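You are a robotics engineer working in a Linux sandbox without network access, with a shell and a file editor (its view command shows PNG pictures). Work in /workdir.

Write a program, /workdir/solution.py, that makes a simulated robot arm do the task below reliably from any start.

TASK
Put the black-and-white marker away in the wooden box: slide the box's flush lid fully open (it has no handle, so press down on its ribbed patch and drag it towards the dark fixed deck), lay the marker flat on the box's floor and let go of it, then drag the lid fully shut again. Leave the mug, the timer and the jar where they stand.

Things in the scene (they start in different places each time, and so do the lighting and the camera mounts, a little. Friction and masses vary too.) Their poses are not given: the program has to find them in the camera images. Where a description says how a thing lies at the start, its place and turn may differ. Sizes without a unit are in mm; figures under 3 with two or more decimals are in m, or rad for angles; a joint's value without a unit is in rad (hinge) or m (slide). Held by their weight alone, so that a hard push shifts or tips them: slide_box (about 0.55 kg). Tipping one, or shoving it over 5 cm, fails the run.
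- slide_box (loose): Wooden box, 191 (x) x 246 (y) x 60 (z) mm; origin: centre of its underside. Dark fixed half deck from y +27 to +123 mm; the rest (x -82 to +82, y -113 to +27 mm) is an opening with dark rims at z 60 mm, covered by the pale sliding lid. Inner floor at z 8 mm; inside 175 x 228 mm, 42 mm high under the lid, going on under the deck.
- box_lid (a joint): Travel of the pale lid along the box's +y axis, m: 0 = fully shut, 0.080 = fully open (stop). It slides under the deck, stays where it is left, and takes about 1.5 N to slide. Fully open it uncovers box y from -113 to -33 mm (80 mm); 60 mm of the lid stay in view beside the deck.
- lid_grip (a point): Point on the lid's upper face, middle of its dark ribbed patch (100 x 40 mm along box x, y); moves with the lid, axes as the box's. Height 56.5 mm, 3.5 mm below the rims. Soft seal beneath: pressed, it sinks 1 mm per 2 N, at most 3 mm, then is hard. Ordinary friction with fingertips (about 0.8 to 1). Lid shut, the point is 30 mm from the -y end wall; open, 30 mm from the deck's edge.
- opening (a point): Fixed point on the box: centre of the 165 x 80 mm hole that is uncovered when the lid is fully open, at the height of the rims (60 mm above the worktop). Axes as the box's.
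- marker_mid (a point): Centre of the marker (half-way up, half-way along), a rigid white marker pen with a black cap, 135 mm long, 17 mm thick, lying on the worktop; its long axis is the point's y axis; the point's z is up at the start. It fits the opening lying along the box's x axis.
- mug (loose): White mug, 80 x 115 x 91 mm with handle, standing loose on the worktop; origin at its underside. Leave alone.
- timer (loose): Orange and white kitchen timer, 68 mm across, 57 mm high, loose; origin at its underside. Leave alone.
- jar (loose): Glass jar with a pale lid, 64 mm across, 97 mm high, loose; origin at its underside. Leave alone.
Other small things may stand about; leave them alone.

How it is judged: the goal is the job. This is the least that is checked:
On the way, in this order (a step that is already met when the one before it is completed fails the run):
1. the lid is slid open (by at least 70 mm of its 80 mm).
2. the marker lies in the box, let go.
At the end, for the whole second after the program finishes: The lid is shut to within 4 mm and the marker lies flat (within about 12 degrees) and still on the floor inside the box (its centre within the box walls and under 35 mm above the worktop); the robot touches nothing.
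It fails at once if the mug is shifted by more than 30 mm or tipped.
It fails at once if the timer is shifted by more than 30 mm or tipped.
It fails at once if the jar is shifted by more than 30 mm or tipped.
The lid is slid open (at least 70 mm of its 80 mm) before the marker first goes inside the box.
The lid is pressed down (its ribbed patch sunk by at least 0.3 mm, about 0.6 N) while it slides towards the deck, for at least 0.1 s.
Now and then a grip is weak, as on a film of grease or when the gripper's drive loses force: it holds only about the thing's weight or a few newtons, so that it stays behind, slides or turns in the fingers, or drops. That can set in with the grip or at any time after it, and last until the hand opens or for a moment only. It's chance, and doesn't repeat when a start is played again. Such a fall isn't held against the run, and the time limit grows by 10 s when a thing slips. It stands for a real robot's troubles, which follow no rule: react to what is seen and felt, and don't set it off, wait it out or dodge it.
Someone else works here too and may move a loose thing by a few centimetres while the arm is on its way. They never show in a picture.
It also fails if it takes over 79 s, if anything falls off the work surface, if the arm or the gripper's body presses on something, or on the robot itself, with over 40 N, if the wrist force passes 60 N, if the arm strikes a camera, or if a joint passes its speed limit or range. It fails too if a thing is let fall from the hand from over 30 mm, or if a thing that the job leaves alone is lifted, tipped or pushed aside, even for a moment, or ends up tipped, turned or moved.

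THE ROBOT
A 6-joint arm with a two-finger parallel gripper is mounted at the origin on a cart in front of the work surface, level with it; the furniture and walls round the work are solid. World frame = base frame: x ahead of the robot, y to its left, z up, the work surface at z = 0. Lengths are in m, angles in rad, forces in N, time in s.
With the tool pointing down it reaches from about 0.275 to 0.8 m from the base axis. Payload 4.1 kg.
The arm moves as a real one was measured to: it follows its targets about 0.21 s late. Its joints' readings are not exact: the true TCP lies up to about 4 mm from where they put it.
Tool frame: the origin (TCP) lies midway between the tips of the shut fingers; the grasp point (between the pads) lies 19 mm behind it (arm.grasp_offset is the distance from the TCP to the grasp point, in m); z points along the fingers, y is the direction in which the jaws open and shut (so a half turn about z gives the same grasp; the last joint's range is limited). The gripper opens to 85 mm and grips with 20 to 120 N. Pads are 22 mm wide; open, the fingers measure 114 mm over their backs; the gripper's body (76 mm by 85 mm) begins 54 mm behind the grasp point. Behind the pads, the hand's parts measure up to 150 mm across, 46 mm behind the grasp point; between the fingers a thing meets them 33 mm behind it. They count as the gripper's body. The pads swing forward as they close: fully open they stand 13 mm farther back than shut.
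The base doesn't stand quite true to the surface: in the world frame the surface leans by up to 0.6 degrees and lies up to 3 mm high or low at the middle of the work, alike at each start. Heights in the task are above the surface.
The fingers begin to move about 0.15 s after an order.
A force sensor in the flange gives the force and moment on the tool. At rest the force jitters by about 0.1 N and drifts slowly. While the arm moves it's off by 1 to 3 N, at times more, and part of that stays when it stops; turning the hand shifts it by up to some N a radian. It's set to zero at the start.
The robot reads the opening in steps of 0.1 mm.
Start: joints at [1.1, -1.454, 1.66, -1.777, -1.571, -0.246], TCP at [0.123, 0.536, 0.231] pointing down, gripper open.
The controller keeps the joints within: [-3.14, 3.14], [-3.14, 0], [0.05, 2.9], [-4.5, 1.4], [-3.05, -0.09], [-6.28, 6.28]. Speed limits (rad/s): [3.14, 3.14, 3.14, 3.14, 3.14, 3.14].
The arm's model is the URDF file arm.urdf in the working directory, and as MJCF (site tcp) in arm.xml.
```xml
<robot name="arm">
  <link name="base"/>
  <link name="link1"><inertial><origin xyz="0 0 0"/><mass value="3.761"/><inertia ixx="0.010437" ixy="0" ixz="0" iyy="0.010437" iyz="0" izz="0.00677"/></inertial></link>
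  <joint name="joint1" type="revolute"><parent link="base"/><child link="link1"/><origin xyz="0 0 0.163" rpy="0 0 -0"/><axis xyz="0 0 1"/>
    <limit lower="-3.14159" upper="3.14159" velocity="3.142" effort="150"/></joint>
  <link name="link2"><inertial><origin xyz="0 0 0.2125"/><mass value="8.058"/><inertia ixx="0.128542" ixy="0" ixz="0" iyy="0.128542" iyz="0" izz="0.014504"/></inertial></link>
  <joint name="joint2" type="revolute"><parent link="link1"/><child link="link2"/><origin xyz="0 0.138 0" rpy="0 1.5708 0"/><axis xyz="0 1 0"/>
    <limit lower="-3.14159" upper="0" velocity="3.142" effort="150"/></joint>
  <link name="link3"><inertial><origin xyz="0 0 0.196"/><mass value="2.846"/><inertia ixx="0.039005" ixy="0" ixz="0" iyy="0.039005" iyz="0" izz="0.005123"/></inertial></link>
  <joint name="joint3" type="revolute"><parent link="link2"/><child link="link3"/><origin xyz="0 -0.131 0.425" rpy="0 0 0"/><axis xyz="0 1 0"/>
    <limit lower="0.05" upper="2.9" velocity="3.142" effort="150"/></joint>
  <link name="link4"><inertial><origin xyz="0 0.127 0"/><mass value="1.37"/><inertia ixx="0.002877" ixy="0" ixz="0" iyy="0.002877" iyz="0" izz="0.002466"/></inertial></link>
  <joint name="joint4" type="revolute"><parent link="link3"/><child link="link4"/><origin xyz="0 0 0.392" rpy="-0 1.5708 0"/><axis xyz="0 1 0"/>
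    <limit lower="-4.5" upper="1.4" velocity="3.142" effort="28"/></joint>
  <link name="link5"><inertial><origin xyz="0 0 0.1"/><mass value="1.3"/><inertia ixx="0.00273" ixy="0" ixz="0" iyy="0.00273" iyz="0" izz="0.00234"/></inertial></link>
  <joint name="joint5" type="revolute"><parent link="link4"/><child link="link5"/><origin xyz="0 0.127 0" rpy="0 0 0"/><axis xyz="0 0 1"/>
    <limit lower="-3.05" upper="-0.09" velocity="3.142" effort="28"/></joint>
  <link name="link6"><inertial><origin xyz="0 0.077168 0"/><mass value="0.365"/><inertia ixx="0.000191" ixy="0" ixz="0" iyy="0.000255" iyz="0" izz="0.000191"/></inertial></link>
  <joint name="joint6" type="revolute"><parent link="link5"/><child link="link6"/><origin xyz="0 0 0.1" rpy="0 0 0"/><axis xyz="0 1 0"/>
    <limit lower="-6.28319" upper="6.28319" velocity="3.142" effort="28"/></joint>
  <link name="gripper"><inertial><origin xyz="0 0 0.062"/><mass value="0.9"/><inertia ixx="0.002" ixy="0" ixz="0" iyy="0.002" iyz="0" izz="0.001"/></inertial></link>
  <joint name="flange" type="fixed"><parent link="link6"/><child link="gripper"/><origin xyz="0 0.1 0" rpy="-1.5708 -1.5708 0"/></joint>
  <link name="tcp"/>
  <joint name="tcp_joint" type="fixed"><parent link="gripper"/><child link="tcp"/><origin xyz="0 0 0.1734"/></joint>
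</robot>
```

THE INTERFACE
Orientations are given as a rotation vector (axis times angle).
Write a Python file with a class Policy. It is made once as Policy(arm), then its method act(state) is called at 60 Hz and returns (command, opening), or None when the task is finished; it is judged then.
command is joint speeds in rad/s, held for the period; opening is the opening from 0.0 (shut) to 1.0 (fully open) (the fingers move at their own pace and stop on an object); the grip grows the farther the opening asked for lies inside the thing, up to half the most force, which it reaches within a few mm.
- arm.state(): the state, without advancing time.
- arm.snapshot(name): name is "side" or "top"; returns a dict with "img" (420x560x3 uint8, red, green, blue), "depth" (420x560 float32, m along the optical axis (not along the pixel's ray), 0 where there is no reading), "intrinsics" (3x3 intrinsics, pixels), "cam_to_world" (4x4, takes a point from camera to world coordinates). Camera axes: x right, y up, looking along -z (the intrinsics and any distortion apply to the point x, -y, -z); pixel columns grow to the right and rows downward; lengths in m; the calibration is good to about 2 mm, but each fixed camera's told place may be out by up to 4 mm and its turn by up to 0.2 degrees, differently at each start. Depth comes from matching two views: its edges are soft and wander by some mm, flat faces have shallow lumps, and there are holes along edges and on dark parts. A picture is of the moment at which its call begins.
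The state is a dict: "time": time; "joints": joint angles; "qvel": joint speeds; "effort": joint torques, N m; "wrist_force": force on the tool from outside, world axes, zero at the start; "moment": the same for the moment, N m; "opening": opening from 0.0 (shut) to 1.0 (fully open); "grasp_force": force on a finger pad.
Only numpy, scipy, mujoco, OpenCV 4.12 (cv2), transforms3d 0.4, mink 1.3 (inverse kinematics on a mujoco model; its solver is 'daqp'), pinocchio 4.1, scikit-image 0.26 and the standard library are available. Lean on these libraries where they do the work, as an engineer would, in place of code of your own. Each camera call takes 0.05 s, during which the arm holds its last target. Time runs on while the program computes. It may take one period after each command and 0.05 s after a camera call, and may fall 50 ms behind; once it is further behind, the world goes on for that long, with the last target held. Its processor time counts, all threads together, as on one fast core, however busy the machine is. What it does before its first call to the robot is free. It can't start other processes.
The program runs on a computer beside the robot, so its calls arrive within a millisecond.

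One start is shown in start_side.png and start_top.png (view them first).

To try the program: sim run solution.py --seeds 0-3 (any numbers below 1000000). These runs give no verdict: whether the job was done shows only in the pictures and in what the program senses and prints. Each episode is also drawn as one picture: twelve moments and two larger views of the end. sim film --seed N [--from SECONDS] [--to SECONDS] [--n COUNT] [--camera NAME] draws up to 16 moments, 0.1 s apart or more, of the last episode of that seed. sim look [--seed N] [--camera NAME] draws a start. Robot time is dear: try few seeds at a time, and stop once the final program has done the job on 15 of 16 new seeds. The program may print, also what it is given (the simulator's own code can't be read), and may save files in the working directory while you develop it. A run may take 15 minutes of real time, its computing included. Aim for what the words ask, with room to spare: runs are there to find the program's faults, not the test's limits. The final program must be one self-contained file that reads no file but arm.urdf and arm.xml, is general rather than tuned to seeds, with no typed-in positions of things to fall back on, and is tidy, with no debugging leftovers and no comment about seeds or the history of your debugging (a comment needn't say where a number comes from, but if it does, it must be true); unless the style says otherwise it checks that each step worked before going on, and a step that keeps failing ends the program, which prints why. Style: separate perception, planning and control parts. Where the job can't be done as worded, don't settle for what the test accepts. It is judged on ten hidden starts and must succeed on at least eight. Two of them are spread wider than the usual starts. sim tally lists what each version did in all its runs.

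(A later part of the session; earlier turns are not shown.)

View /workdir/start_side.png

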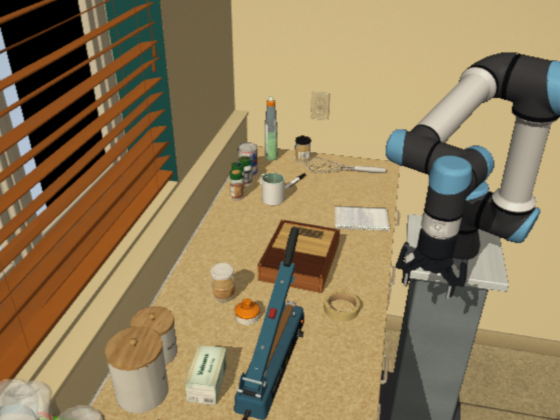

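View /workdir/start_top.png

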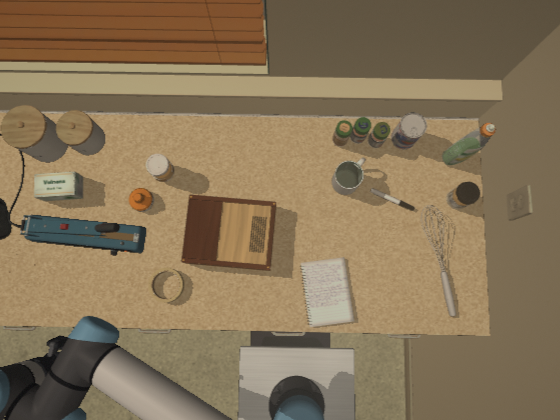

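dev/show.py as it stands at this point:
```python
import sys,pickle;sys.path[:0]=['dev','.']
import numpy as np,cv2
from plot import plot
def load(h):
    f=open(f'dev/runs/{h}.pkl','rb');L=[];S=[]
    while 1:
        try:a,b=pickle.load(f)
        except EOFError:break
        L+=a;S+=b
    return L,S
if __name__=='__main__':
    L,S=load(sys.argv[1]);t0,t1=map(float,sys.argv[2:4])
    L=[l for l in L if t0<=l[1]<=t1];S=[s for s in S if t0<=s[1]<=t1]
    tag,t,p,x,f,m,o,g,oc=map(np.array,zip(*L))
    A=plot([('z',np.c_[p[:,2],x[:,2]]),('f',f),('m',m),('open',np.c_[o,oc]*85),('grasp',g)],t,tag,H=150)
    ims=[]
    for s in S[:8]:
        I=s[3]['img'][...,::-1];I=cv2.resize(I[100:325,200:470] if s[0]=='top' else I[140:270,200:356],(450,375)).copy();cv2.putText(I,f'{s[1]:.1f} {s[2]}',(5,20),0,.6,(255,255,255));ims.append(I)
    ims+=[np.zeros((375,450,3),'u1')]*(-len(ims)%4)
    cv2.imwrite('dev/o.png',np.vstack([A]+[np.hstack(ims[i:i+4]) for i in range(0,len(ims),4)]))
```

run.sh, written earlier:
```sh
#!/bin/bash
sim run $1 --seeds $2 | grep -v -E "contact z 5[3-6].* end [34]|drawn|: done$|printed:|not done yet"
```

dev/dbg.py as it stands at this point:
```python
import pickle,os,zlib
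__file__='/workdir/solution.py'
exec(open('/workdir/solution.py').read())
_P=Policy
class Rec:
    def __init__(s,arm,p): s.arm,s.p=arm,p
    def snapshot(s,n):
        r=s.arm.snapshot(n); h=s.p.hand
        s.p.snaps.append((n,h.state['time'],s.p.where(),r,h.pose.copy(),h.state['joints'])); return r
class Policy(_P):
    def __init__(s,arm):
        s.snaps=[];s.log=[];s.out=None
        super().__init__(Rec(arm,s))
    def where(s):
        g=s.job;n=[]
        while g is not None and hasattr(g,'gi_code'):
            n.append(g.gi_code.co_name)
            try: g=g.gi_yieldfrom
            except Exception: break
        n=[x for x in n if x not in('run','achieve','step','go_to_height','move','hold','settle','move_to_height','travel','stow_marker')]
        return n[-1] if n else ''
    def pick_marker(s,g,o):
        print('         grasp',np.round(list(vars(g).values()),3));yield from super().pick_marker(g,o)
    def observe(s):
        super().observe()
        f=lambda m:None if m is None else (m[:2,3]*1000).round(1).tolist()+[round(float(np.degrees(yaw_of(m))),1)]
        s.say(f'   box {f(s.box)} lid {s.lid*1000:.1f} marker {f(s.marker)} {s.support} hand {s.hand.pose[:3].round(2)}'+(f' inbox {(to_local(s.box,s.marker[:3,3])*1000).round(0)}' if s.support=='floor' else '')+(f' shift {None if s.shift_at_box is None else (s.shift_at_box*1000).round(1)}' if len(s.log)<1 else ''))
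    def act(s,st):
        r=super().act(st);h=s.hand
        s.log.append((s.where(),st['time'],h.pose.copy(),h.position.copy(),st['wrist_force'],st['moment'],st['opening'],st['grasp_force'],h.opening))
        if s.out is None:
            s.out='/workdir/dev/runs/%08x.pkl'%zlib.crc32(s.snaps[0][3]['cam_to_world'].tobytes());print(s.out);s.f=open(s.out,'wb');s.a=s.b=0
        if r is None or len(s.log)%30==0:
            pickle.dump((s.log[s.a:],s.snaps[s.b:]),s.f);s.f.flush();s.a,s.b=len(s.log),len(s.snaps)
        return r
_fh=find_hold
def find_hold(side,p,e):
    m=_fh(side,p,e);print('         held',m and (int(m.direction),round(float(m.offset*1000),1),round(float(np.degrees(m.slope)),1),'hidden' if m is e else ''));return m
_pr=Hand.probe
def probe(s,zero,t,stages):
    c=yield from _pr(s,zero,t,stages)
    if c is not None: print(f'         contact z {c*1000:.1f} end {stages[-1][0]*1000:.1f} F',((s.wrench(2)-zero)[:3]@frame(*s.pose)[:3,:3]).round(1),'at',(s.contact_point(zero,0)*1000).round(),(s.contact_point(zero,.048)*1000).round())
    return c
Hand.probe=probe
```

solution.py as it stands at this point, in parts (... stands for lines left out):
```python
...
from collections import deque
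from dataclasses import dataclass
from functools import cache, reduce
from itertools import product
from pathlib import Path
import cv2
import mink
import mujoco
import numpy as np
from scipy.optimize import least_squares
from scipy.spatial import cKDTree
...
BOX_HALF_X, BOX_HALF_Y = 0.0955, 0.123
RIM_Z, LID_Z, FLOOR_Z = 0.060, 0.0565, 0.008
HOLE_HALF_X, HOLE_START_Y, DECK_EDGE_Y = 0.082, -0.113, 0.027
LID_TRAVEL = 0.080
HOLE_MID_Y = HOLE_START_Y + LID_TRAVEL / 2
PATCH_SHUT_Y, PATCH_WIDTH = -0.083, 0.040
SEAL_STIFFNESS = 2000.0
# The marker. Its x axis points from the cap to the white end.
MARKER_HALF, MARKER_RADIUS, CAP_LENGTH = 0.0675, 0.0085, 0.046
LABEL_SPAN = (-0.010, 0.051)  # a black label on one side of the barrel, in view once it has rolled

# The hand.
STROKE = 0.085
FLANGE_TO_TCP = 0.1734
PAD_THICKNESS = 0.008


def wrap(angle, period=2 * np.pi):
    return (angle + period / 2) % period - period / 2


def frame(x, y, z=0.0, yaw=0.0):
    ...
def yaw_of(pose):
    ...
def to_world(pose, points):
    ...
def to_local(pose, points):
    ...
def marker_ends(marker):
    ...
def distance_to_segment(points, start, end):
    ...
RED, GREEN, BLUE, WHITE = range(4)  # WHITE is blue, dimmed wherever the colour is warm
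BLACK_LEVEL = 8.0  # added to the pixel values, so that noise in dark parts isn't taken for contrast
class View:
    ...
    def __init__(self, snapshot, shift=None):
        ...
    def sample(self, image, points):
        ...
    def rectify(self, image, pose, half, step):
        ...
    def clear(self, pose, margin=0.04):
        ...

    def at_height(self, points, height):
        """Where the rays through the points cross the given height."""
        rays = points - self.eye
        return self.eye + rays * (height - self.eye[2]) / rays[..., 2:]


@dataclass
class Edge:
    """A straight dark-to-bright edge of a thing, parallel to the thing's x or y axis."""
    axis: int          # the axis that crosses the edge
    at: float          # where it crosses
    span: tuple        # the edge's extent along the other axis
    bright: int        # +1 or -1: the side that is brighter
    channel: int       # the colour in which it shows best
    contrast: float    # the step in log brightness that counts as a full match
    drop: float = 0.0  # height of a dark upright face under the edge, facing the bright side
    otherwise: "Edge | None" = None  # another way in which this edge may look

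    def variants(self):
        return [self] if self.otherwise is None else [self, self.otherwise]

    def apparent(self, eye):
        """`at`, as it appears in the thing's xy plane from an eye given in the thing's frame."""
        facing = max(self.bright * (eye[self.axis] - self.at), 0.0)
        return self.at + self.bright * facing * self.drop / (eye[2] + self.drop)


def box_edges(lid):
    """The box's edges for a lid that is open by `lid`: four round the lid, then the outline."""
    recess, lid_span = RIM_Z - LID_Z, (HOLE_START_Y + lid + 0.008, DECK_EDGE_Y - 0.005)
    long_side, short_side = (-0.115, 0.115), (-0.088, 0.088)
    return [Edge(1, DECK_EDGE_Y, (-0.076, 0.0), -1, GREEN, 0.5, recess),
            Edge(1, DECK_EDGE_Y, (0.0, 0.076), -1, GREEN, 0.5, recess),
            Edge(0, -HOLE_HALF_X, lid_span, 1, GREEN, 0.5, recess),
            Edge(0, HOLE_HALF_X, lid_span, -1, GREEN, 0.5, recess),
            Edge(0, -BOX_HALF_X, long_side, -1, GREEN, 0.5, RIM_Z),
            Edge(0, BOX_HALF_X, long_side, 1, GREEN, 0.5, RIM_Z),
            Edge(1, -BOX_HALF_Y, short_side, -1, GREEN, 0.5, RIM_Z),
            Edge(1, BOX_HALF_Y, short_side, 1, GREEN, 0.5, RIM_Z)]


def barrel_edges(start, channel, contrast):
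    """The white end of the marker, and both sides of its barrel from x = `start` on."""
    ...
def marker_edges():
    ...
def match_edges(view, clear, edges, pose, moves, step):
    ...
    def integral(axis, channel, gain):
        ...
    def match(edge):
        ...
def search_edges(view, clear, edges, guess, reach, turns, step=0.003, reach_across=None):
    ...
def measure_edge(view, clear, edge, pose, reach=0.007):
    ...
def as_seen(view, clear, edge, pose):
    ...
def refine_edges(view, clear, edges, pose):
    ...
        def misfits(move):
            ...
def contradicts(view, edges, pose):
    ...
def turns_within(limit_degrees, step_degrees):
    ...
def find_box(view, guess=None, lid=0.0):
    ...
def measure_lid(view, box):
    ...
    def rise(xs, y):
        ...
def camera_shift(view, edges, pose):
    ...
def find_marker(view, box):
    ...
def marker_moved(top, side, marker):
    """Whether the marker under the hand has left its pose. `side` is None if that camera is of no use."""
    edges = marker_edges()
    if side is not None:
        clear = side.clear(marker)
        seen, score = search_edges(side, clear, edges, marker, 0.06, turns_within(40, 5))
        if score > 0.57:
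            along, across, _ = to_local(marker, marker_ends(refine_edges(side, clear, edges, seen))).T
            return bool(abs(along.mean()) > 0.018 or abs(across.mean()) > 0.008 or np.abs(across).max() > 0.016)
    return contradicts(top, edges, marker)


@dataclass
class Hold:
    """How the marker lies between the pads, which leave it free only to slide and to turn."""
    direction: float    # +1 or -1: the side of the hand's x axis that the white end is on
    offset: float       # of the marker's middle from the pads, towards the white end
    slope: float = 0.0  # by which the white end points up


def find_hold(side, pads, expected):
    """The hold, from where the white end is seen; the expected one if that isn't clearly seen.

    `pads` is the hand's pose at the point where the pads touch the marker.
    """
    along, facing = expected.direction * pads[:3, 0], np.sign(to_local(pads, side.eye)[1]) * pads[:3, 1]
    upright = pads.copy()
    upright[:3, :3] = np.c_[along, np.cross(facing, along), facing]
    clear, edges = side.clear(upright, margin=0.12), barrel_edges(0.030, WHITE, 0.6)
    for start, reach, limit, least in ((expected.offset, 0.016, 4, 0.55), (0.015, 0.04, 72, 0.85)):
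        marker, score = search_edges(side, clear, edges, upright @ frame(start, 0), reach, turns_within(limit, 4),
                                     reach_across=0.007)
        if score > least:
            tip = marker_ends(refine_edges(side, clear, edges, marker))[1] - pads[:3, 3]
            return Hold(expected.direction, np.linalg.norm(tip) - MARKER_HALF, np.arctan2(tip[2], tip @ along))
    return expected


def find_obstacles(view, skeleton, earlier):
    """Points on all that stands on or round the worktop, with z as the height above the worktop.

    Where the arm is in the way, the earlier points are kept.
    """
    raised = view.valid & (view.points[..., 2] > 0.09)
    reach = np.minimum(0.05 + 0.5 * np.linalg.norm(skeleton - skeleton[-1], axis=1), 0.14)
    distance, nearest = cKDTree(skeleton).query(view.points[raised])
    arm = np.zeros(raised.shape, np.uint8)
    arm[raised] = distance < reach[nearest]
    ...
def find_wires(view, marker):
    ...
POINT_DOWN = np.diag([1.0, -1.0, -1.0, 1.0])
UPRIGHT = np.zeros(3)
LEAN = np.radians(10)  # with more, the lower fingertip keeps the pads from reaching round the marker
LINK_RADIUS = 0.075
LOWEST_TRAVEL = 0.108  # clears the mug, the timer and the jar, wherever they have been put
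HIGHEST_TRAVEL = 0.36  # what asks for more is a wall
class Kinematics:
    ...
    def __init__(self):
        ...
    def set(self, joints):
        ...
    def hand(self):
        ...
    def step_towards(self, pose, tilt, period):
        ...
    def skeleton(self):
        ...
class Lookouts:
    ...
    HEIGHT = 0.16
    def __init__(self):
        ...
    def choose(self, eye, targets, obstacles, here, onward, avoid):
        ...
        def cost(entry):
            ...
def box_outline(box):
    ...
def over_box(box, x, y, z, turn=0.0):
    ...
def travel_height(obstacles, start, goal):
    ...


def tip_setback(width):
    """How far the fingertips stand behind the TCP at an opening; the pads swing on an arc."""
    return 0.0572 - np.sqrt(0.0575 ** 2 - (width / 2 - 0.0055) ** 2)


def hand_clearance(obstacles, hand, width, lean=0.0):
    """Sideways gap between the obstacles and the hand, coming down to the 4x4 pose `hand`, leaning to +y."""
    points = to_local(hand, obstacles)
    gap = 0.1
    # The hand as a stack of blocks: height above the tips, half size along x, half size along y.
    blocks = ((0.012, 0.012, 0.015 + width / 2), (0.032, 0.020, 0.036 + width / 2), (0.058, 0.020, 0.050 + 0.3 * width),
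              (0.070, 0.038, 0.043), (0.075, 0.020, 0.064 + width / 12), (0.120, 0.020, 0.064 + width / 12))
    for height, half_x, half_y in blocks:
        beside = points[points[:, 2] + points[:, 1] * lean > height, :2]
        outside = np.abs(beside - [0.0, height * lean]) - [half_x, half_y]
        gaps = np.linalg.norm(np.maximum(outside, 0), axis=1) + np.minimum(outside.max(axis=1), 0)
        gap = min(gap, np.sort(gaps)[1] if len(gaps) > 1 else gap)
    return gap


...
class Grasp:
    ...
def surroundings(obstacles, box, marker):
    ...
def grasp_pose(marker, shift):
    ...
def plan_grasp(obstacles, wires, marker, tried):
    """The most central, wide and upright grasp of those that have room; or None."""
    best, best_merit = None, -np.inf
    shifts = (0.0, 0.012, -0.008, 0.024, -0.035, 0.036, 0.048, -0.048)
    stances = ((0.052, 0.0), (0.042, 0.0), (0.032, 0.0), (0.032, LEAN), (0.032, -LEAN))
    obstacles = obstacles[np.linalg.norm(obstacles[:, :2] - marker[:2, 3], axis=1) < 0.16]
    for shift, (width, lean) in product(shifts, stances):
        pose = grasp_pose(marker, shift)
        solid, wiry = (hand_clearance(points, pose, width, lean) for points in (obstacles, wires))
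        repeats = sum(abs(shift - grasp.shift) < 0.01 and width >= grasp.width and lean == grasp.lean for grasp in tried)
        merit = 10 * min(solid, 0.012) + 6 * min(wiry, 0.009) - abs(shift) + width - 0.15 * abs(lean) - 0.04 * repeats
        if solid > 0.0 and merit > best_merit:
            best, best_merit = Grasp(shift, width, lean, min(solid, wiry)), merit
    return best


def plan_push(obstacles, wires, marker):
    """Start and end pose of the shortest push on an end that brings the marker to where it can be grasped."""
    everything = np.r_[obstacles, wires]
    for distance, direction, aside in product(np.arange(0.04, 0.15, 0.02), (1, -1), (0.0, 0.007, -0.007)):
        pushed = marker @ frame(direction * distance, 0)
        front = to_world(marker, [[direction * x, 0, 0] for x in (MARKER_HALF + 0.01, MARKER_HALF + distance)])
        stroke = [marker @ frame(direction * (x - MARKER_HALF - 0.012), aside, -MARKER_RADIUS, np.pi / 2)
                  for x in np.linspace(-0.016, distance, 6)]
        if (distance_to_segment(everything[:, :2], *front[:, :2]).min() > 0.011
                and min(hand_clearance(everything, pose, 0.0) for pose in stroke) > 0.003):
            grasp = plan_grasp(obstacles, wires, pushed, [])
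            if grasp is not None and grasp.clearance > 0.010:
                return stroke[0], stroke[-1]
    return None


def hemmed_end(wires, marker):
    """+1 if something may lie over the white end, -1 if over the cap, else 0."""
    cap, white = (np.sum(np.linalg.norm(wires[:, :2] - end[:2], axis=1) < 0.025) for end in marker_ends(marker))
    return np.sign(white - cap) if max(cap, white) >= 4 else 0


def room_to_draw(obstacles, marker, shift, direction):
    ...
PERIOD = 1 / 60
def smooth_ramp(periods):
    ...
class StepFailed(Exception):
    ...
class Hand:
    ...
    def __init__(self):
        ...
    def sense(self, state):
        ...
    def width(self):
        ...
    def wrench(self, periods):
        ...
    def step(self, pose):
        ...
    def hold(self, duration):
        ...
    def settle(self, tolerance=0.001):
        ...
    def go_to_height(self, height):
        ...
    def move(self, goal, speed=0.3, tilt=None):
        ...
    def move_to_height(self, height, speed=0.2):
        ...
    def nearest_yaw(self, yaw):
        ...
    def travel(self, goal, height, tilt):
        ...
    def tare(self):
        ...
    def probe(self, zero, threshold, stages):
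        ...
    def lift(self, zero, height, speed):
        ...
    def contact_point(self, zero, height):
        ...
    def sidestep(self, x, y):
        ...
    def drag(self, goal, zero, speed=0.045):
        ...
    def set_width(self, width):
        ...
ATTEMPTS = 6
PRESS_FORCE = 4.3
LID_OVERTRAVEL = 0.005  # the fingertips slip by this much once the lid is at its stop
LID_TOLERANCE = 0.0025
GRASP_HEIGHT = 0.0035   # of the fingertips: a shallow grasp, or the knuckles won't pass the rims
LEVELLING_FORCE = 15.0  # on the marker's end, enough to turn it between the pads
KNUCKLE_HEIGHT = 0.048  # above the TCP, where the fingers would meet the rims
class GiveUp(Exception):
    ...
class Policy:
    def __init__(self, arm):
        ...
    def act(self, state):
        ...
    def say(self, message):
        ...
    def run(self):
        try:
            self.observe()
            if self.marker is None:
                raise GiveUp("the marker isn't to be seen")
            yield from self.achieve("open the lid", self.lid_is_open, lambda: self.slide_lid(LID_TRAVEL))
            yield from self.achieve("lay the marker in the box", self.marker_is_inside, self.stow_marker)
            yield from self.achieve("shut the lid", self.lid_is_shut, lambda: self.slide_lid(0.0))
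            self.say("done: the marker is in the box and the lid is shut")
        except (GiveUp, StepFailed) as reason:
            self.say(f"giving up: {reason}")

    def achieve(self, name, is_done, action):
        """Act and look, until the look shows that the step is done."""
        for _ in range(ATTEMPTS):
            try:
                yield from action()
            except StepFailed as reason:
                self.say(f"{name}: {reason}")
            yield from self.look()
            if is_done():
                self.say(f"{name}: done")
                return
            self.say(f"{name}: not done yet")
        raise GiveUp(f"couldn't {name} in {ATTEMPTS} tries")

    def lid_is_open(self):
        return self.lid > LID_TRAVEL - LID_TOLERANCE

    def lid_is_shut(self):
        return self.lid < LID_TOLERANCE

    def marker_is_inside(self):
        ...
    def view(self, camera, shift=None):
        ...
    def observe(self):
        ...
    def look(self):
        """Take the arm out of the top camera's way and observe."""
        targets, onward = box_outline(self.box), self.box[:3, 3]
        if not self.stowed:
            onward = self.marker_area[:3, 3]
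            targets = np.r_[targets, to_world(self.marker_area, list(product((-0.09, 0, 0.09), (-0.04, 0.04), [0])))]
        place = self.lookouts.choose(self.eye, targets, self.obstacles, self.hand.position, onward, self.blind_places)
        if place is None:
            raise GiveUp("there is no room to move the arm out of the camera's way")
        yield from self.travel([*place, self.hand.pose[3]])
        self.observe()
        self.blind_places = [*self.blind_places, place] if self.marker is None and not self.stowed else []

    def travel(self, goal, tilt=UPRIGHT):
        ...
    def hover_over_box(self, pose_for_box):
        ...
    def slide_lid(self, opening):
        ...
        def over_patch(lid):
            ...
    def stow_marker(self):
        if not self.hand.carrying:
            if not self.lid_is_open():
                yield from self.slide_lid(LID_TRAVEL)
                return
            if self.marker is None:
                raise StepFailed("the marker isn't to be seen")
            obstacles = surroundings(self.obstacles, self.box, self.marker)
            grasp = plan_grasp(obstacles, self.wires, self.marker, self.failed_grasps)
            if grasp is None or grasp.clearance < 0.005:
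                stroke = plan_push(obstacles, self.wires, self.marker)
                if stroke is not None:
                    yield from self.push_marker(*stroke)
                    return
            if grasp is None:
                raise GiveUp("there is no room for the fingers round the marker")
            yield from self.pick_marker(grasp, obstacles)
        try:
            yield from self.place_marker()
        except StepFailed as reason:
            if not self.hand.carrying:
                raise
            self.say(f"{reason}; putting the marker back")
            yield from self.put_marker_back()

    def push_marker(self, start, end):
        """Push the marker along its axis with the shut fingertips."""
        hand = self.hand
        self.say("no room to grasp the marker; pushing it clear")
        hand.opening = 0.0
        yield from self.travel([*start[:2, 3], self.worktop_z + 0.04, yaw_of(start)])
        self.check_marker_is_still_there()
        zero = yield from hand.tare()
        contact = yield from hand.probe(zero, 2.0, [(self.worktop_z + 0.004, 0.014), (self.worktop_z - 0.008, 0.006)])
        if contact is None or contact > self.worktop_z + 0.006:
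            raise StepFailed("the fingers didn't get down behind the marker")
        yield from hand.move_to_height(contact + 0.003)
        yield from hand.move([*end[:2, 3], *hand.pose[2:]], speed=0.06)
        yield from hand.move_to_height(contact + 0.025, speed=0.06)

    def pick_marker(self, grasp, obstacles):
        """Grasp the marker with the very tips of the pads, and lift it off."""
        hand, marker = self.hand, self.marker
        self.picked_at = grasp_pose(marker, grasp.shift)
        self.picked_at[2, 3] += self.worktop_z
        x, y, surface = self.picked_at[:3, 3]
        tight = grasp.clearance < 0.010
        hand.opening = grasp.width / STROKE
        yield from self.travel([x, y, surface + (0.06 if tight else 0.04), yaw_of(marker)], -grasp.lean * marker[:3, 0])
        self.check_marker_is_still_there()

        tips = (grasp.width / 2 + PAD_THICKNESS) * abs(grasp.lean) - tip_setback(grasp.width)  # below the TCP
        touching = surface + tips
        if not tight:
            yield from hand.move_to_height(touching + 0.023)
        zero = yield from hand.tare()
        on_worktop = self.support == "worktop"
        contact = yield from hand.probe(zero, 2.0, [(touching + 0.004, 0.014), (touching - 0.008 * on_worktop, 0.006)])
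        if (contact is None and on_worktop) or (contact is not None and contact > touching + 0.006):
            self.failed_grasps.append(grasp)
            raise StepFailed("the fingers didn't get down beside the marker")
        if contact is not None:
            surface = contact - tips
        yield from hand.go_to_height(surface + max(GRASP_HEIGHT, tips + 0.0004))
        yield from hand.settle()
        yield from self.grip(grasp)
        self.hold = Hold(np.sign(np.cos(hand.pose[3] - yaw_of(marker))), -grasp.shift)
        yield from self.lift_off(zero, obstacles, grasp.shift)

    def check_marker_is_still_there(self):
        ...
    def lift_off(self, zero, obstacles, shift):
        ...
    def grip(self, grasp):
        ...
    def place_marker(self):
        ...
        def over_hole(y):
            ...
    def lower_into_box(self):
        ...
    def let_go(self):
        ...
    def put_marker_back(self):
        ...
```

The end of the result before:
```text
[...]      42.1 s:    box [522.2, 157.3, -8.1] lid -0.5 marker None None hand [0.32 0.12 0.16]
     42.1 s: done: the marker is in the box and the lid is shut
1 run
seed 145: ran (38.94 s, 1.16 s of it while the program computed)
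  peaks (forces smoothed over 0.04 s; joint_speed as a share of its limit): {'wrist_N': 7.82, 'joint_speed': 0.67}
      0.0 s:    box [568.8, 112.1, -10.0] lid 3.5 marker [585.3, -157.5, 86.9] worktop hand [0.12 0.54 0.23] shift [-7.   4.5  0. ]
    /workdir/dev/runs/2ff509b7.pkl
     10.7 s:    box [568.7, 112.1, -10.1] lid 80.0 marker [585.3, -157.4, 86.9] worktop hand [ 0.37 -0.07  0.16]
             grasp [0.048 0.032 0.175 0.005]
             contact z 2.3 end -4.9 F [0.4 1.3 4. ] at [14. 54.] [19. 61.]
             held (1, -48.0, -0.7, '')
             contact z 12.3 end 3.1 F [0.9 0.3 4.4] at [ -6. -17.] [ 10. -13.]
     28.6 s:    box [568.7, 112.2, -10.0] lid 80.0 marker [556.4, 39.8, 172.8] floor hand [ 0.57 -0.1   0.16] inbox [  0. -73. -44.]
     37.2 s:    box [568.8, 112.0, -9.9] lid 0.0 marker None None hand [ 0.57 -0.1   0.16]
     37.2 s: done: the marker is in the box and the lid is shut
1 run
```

```bash
cd /workdir; python - <<'E'
exec(open('dev/ed.py').read())
rep("abs(along.mean()) > 0.018","abs(along.mean()) > 0.022")
rep("        if score > 0.57:","        if score > 0.6:")
rep('''def hand_clearance(obstacles, hand, width, lean=0.0):
    """Sideways gap between the obstacles and the hand, coming down to the 4x4 pose `hand`, leaning to +y."""
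    points = to_local(hand, obstacles)
''','''def hand_clearance(obstacles, hand, width, lean=(0.0, 0.0)):
    """Sideways gap between the obstacles and the hand, coming down to a 4x4 pose and leaning to its x and y."""
    points, lean = to_local(hand, obstacles), np.array(lean)
''')
rep("points[:, 1] * lean > height","points[:, :2] @ lean > height")
rep("beside - [0.0, height * lean]","beside - height * lean")
rep("hand_clearance(points, pose, width, lean)","hand_clearance(points, pose, width, (0.0, lean))")
cut("def plan_push","def hemmed_end",'''@dataclass
class Push:
    start: np.ndarray  # 4x4 poses of the fingertips on the worktop
    end: np.ndarray
    lean: float        # towards the marker's +y


def plan_push(obstacles, wires, marker):
    """The shortest push on an end of the marker that brings it to where it can be grasped; or None."""
    everything = np.r_[obstacles, wires]
    stances = ((0.0, 0.0), (0.007, 0.0), (-0.007, 0.0), (0.0, LEAN), (0.0, -LEAN), (0.0, 2 * LEAN), (0.0, -2 * LEAN))
    for distance, direction in product(np.arange(0.04, 0.15, 0.02), (1, -1)):
        front = to_world(marker, [[direction * x, 0, 0] for x in (MARKER_HALF + 0.01, MARKER_HALF + distance)])
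        if distance_to_segment(everything[:, :2], *front[:, :2]).min() < 0.010:
            continue
        grasp = plan_grasp(obstacles, wires, marker @ frame(direction * distance, 0), [])
        if grasp is None or grasp.clearance < 0.008:
            continue
        for aside, lean in stances:
            stroke = [marker @ frame(direction * (x - MARKER_HALF - PAD_THICKNESS), aside, -MARKER_RADIUS, np.pi / 2)
                      for x in np.linspace(-0.018, distance, 6)]
            if all(hand_clearance(everything, pose, 0.0, (lean, 0.0)) > 0.004 for pose in stroke):
                return Push(stroke[0], stroke[-1], lean)
    return None


def tilt_for(marker, lean):
    return -lean * marker[:3, 0]


''')
rep("-grasp.lean * marker[:3, 0])","tilt_for(marker, grasp.lean))")
rep('''            if grasp is None or grasp.clearance < 0.005:
                stroke = plan_push(obstacles, self.wires, self.marker)
                if stroke is not None:
                    yield from self.push_marker(*stroke)
''','''            if grasp is None or grasp.clearance < 0.004:
                push = plan_push(obstacles, self.wires, self.marker)
                if push is not None:
                    yield from self.push_marker(push)
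''')
cut("    def push_marker","    def pick_marker",'''    def push_marker(self, push):
        """Push the marker along its axis with the shut fingertips."""
        hand = self.hand
        self.say("no room to grasp the marker; pushing it clear")
        hand.opening = 0.0
        touching = self.worktop_z + PAD_WIDTH / 2 * abs(push.lean)
        yield from self.travel([*push.start[:2, 3], touching + 0.035, yaw_of(push.start)], tilt_for(self.marker, push.lean))
        self.check_marker_is_still_there()
        zero = yield from hand.tare()
        contact = yield from hand.probe(zero, 2.0, [(touching + 0.003, 0.014), (touching - 0.008, 0.006)])
        if contact is None or contact > touching + 0.006:
            raise StepFailed("the fingers didn't get down behind the marker")
        yield from hand.move_to_height(contact + 0.0025)
        yield from hand.move([*push.end[:2, 3], *hand.pose[2:]], speed=0.06)
        yield from hand.move_to_height(contact + 0.025, speed=0.06)

''')
rep("PAD_THICKNESS = 0.008","PAD_WIDTH, PAD_THICKNESS = 0.022, 0.008")
save()
E
cat > dev/t14.py <<'E'
import sys,glob,time;sys.path[:0]=['dev','.']
from show import *
from solution import *
K=Kinematics()
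L,S=load('2eb21db0');o=None
for i,s in enumerate(S[:-1]):
  if s[0]=='top' and S[i+1][0]=='side' and s[4][2]>.15:
    v=View(s[3]);K.set(s[5]);o=find_obstacles(v,K.skeleton(),o);b=find_box(v,find_box(View(S[0][3])),.08);m,_=find_marker(v,b);w=find_wires(v,m);so=surroundings(o,b,m)
    t=time.time();p=plan_push(so,w,m);print(p and (to_local(m,p.start[:3,3]),to_local(m,p.end[:3,3]),p.lean),time.time()-t)
I=v.rectify(s[3]['img'],m,300,.0006)[:600,:600,::-1].copy()
for p in to_local(m,w):cv2.circle(I,(int(300+p[0]/.0006),int(300+p[1]/.0006)),1,(0,0,255),-1)
for p in to_local(m,so):cv2.circle(I,(int(300+p[0]/.0006),int(300+p[1]/.0006)),1,(255,0,0) if p[2]<.058 else (0,255,0),-1)
cv2.imwrite('dev/o.png',I)
for D in(.04,.06,.08,.1):print(D,plan_grasp(so,w,m@frame(D,0),[]),[[round(float(hand_clearance(so,m@frame(x-.0755,0,-.0085,np.pi/2),0,(l,0))),3) for x in(-.018,D)] for l in(0,.175,.35)])
E
python dev/t14.py
```

View /workdir/dev/o.png

```text
None 0.5437242984771729
None 0.5482594966888428
None 0.4022238254547119
0.04 None [[0.001, -0.012], [0.001, 0.0], [-0.014, 0.009]]
0.06 Grasp(shift=0.048, width=0.052, lean=0.0, clearance=np.float64(0.0020718243261109996)) [[0.001, -0.012], [0.001, -0.001], [-0.014, 0.01]]
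0.08 Grasp(shift=0.048, width=0.052, lean=0.0, clearance=np.float64(0.019810783728540508)) [[0.001, -0.015], [0.001, -0.003], [-0.014, 0.009]]
0.1 Grasp(shift=0.024, width=0.052, lean=0.0, clearance=np.float64(0.016184690577187466)) [[0.001, -0.015], [0.001, -0.003], [-0.014, 0.009]]
```

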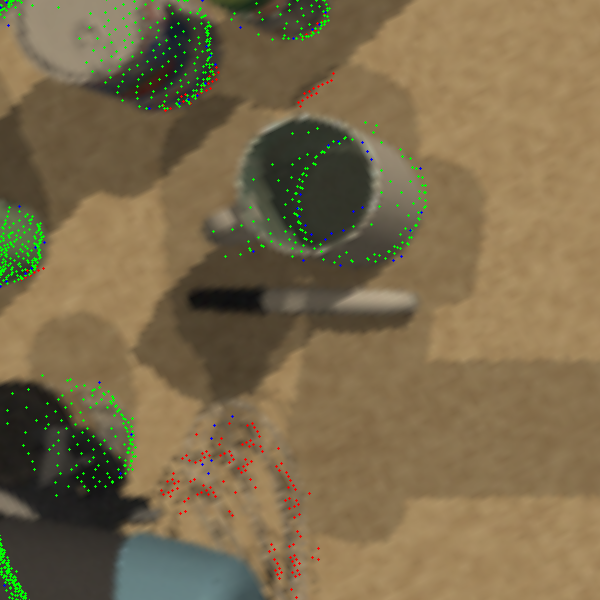

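```bash
cd /workdir; python - <<'E'
exec(open('dev/ed.py').read())
cut('''@dataclass
class Push''',"def tilt_for",'''def plan_push(obstacles, wires, marker):
    """The shortest push on an end of the marker that brings it to where it can be grasped; or None.

    The push is a list of (4x4 pose of the fingertips on the worktop, lean towards the marker's +y).
    """
    everything = np.r_[obstacles, wires]
    everything = everything[np.linalg.norm(everything[:, :2] - marker[:2, 3], axis=1) < 0.23]

    @cache
    def waypoint(direction, advance):
        """Pose, least lean and clearance with the fingertips `advance` past the marker's end."""
        pose = marker @ frame(direction * (advance / 1000 - MARKER_HALF - PAD_THICKNESS), 0, -MARKER_RADIUS, np.pi / 2)
        gaps = {lean: hand_clearance(everything, pose, 0.0, (lean, 0.0)) for lean in LEAN * np.linspace(-2, 2, 9)}
        lean = max(gaps, key=lambda lean: min(gaps[lean], 0.010) - 0.005 * abs(lean))
        return pose, lean, gaps[lean]

    for millimetres, direction in product(range(40, 150, 20), (1, -1)):
        distance = millimetres / 1000
        front = to_world(marker, [[direction * x, 0, 0] for x in (MARKER_HALF + 0.01, MARKER_HALF + distance)])
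        if np.any(distance_to_segment(everything[:, :2], *front[:, :2]) < 0.010):
            continue
        stroke = [waypoint(direction, advance) for advance in (-16, *range(0, millimetres + 1, 20))]
        if min(gap for _, _, gap in stroke) > 0.003:
            grasp = plan_grasp(obstacles, wires, marker @ frame(direction * distance, 0), [])
            if grasp is not None and grasp.clearance > 0.008:
                return [(pose, lean) for pose, lean, _ in stroke]
    return None


''')
rep("`advance` past the marker's end","`advance` millimetres past the marker's end")
cut("    def push_marker","    def pick_marker",'''    def push_marker(self, stroke):
        """Push the marker along its axis with the shut fingertips."""
        hand = self.hand
        self.say("no room to grasp the marker; pushing it clear")
        hand.opening = 0.0
        start, lean = stroke[0]
        touching = self.worktop_z + PAD_WIDTH / 2 * abs(lean)
        yield from self.travel([*start[:2, 3], touching + 0.035, yaw_of(start)], tilt_for(self.marker, lean))
        self.check_marker_is_still_there()
        zero = yield from hand.tare()
        contact = yield from hand.probe(zero, 2.0, [(touching + 0.003, 0.014), (touching - 0.008, 0.006)])
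        if contact is None or contact > touching + 0.006:
            raise StepFailed("the fingers didn't get down behind the marker")
        skimming = contact - PAD_WIDTH / 2 * abs(lean) + 0.0025
        for pose, lean in stroke:
            goal = [*pose[:2, 3], skimming + PAD_WIDTH / 2 * abs(lean), hand.pose[3]]
            yield from hand.move(goal, speed=0.06, tilt=tilt_for(self.marker, lean))
        yield from hand.move_to_height(contact + 0.025, speed=0.06)

''')
save()
E
sed -i 's/print(p and (to_local(m,p.start\[:3,3\]),to_local(m,p.end\[:3,3\]),p.lean),/print(p and [(round(float(to_local(m,a[:3,3])[0]),3),round(float(l),2)) for a,l in p],/' dev/t14.py; python dev/t14.py | head -3; python dev/mc.py
```

```text
None 0.47118687629699707
None 0.47401928901672363
None 0.27596592903137207
266 Counter({'v': 248, ('roll', 'push', 'pull'): 8, ('roll', 'push', '-'): 6, ('-', 'push', '-'): 4})
```

```bash
cd /workdir; cat >> dev/t14.py <<'E'
ev=np.r_[so,w]
for a in(-16,0,20,40,60,80):
    p=m@frame(a/1000-.0755,0,-.0085,np.pi/2)
    print(a,[round(float(hand_clearance(ev,p,0,(l,0)))*1000) for l in LEAN*np.linspace(0,2,5)],[round(float(hand_clearance(so,p,0,(l,0)))*1000) for l in LEAN*np.linspace(0,2,5)])
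print(np.sort(distance_to_segment(ev[:,:2],*to_world(m,[[.0775,0,0],[.1475,0,0]])[:,:2]))[:3])
E
python dev/t14.py | tail -7
```

```text
-16 [3, 5, 2, -4, -13] [3, 5, 2, -4, -13]
0 [-3, -3, 2, 0, -9] [-3, -3, 2, 0, -9]
20 [-10, -4, 2, 4, -4] [-10, -4, 2, 4, -4]
40 [-12, -6, 0, 6, 9] [-12, -6, 0, 6, 9]
60 [-12, -7, -1, 5, 10] [-12, -7, -1, 5, 10]
80 [-15, -9, -3, 3, 9] [-15, -9, -3, 3, 9]
[0.03082368 0.03171848 0.0346317 ]
```

```bash
cd /workdir; python - <<'E'
exec(open('dev/ed.py').read())
rep('''def plan_push(obstacles, wires, marker):
    """The shortest push on an end of the marker that brings it to where it can be grasped; or None.

    The push is a list of (4x4 pose of the fingertips on the worktop, lean towards the marker's +y).
''','''def plan_push(obstacles, wires, marker, least):
    """A short and roomy push on an end of the marker that brings it to where it can be grasped.

    The push is a list of (4x4 pose of the fingertips on the worktop, lean towards the marker's +y).
    None if no push has a clearance of more than `least`.
''')
rep("    for millimetres, direction in product(","    best = None\n    for millimetres, direction in product(")
rep('''        if min(gap for _, _, gap in stroke) > 0.003:
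''','''        clearance = min(0.008, *(gap for _, _, gap in stroke))
        if clearance > least:
''')
rep('''                return [(pose, lean) for pose, lean, _ in stroke]
    return None
''','''                best, least = [(pose, lean) for pose, lean, _ in stroke], clearance
    return best
''')
rep("plan_push(obstacles, self.wires, self.marker)","plan_push(obstacles, self.wires, self.marker, max(grasp.clearance, 0.0) if grasp else 0.0)")
save()
E
dev/run.sh dev/inj_d.py 23; dev/run.sh dev/inj_d.py 25
```

```text
seed 23: ran (65.87 s, 3.77 s of it while the program computed)
  peaks (forces smoothed over 0.04 s; joint_speed as a share of its limit): {'wrist_N': 9.3, 'joint_speed': 0.49}; upsets: ['marker was moved 27 mm at 12.4 s']
      0.0 s:    box [647.2, 163.9, -13.6] lid 0.0 marker [568.9, -323.0, 118.4] worktop hand [0.12 0.54 0.23] shift [ 1.7 -3.4  0. ]
    /workdir/dev/runs/2eb21db0.pkl
     11.2 s:    box [647.0, 163.9, -13.7] lid 80.0 marker [568.8, -323.0, 118.4] worktop hand [ 0.46 -0.04  0.16]
             grasp [0.    0.032 0.175 0.   ]
     13.7 s: lay the marker in the box: the marker seems to have been moved
     15.3 s:    box [647.1, 163.9, -13.7] lid 79.5 marker [589.8, -306.2, 117.9] worktop hand [ 0.47 -0.4   0.16]
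     15.3 s: no room to grasp the marker; pushing it clear
             contact z -1.1 end -6.5 F [ 0.5 -1.4  3.1] at [-23. -27.] [-14. -41.]
     27.3 s:    box [647.1, 163.9, -13.7] lid 79.5 marker [564.9, -256.7, 116.9] worktop hand [ 0.47 -0.4   0.16]
             grasp [0.048 0.032 0.175 0.005]
             contact z 1.9 end -4.9 F [1.5 1.2 3.8] at [  3. -37.] [ 30. -19.]
     39.2 s: INJECT at -0.048 -0.000 0.080
             held (1, -44.6, -29.2, '')
     39.6 s: lay the marker in the box: the marker slipped out of the fingers
     41.3 s:    box [647.0, 164.0, -13.7] lid 80.0 marker [645.9, 161.8, 165.3] top hand [0.41 0.29 0.16]
             grasp [0.    0.052 0.    0.1  ]
             contact z 56.4 end 52.6 F [2.  1.  4.6] at [ 50. -32.] [ 65. -23.]
             held (1, -0.5, -0.8, '')
             contact z 15.3 end 3.1 F [2.2 0.8 8.2] at [16. -9.] [29. -2.]
     55.2 s:    box [647.1, 163.9, -13.7] lid 79.5 marker [628.8, 90.9, 167.9] floor hand [ 0.62 -0.05  0.16] inbox [ -0. -75. -44.]
     64.0 s:    box [647.1, 163.9, -13.6] lid 0.0 marker None None hand [ 0.62 -0.05  0.16]
     64.0 s: done: the marker is in the box and the lid is shut
1 run
seed 25: ran (49.26 s, 2.51 s of it while the program computed)
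  peaks (forces smoothed over 0.04 s; joint_speed as a share of its limit): {'wrist_N': 9.02, 'joint_speed': 0.67}
      0.0 s:    box [618.0, 159.2, 3.6] lid 4.0 marker [556.2, -305.3, -20.3] worktop hand [0.12 0.54 0.23] shift [-0.8 -2.5  0. ]
    /workdir/dev/runs/f3f5dd81.pkl
     10.9 s:    box [618.1, 159.2, 3.6] lid 80.5 marker [556.2, -305.5, -19.9] worktop hand [ 0.46 -0.04  0.16]
             grasp [-0.008  0.032  0.     0.005]
             contact z -2.2 end -9.0 F [ 2.3 -0.2  5.1] at [ 17. -48.] [ 40. -48.]
     22.7 s: INJECT at -0.008 -0.000 0.079
             held (-1, 6.3, -2.5, '')
     23.1 s: lay the marker in the box: the marker slipped out of the fingers
     24.8 s:    box [618.1, 159.2, 3.7] lid 80.0 marker [617.9, 157.2, 4.1] top hand [ 0.62 -0.05  0.16]
             grasp [0.    0.052 0.    0.1  ]
             contact z 56.6 end 52.7 F [ 2.9 -0.2  6.1] at [ 24. -18.] [ 49. -19.]
             held (-1, -1.1, 0.5, '')
             contact z 15.1 end 3.1 F [ 2.7 -0.1  7.4] at [ 14. -22.] [ 30. -19.]
     38.5 s:    box [618.1, 159.2, 3.6] lid 80.5 marker [624.9, 86.2, 1.1] floor hand [ 0.62 -0.05  0.16] inbox [  2. -73. -44.]
     47.4 s:    box [618.0, 159.2, 3.6] lid 0.5 marker None None hand [ 0.62 -0.05  0.16]
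     47.4 s: done: the marker is in the box and the lid is shut
1 run
```

```bash
cd /workdir; python - <<'E'
exec(open('dev/ed.py').read())
rep('''        if contact is not None:
            surface = contact - tips
        yield from hand.go_to_height(surface + max(GRASP_HEIGHT, tips + 0.0004))
''','''        if on_worktop:
            surface = contact - tips
        lowest = surface if contact is None else contact + tip_setback(grasp.width) * (grasp.lean == 0)
        yield from hand.go_to_height(max(surface + GRASP_HEIGHT, lowest + 0.0004))
''')
rep('''            try:
                yield from action()
            except StepFailed as reason:
                self.say(f"{name}: {reason}")
            yield from self.look()
''','''            yield from self.attempt(name, action)
            if not (yield from self.attempt(name, self.look)):
                yield from self.look()
''')
rep('''    def lid_is_open(''','''    def attempt(self, name, action):
        try:
            yield from action()
        except StepFailed as reason:
            self.say(f"{name}: {reason}")
            return False
        return True

    def lid_is_open(''')
rep('''            self.say("done: the marker''','''            if not self.stowed:
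                raise GiveUp("the marker has turned up outside the box")
            self.say("done: the marker''')
save()
E
sed -i "s/'stow_marker')/'stow_marker','attempt')/" dev/dbg.py
python - <<'E'
import sys;sys.path[:0]=['/workdir/dev','/workdir']
import os;os.chdir('/workdir')
from show import *
from solution import *
L,S=load('2eb21db0');T=[s for s in S if s[0]=='top'];a,b=T[0][3]['img'],T[-1][3]['img']
cv2.imwrite('dev/o.png',cv2.resize(np.hstack([x[100:260,320:480,::-1] for x in(a,b,cv2.absdiff(a,b)*2)]),None,fx=3.5,fy=3.5))
print(hand_clearance(np.zeros((0,3)),frame(0,0),.03), cKDTree(np.zeros((0,3))).query(np.zeros((0,3)),k=[8])[0][:,0], cKDTree(np.zeros((0,2))).query(np.zeros((2,2)))[0])
E
sed "s|exec(open('/workdir/solution.py').read())|exec(open('/workdir/solution.py').read().replace('tilt_for(marker, grasp.lean))','0.4*marker[:3,1])').replace('max(surface + GRASP_HEIGHT, lowest + 0.0004)','lowest+0.0004'))|" dev/dbg.py > dev/inj_t.py; dev/run.sh dev/inj_t.py 126-127
```

View /workdir/dev/o.png

```text
0.1 [] [inf inf]
seed 126: ran (40.93 s, 1.91 s of it while the program computed)
  peaks (forces smoothed over 0.04 s; joint_speed as a share of its limit): {'wrist_N': 15.08, 'joint_speed': 0.68}; upsets: ['marker was moved 18 mm at 10.7 s']
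      0.0 s:    box [611.1, 122.2, -2.0] lid 3.5 marker [493.3, -219.2, -13.1] worktop hand [0.12 0.54 0.23] shift [-3.5  5.1  0. ]
    /workdir/dev/runs/b2442b39.pkl
     11.7 s:    box [611.0, 122.2, -2.1] lid 80.5 marker [495.1, -201.3, -12.7] worktop hand [ 0.44 -0.31  0.16]
             grasp [0.    0.052 0.    0.087]
             contact z -0.9 end -12.0 F [ 0.5 -0.1  4.4] at [117. -23.] [116. -25.]
             held (-1, -3.2, 24.3, '')
             contact z 36.8 end 3.0 F [-1.7 -0.7  4.9] at [48. 34.] [28. 23.]
     24.4 s: the marker has turned in the fingers; pressing it level
             contact z 11.0 end 3.0 F [-1.5 -2.1 15.8] at [42. 10.] [36.  3.]
     30.3 s:    box [611.0, 122.0, -2.1] lid 80.5 marker [608.1, 49.1, -1.3] floor hand [ 0.57 -0.1   0.16] inbox [ -0. -73. -44.]
     39.1 s:    box [611.1, 122.1, -2.0] lid 0.5 marker None None hand [ 0.57 -0.1   0.16]
     39.1 s: done: the marker is in the box and the lid is shut
seed 127: ran (40.34 s, 1.86 s of it while the program computed)
  peaks (forces smoothed over 0.04 s; joint_speed as a share of its limit): {'wrist_N': 18.07, 'joint_speed': 0.66}
      0.0 s:    box [555.5, 47.3, 14.0] lid 0.5 marker [482.4, -211.5, -129.8] worktop hand [0.12 0.54 0.23] shift [ 1.6 10.9  0. ]
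    /workdir/dev/runs/e4b72ca4.pkl
     11.3 s:    box [555.5, 47.3, 14.0] lid 80.0 marker [482.5, -211.5, -129.9] worktop hand [ 0.33 -0.09  0.16]
             grasp [0.    0.052 0.    0.07 ]
             contact z -1.1 end -11.9 F [-0.5  1.1  4.4] at [97. 51.] [91. 60.]
             held (-1, -5.2, 24.1, '')
             contact z 35.0 end 3.1 F [-0.7 -0.2  4.1] at [-4. 23.] [-9. 19.]
     24.0 s: the marker has turned in the fingers; pressing it level
             contact z 10.7 end 3.1 F [-4.4  0.4 17. ] at [24.  9.] [12.  9.]
     29.7 s:    box [555.5, 47.3, 14.0] lid 80.0 marker [574.5, -22.5, -165.8] floor hand [ 0.6  -0.16  0.16] inbox [  2. -72. -44.]
     38.5 s:    box [555.5, 47.3, 14.0] lid 0.0 marker None None hand [ 0.6  -0.16  0.16]
     38.5 s: done: the marker is in the box and the lid is shut
2 run
```

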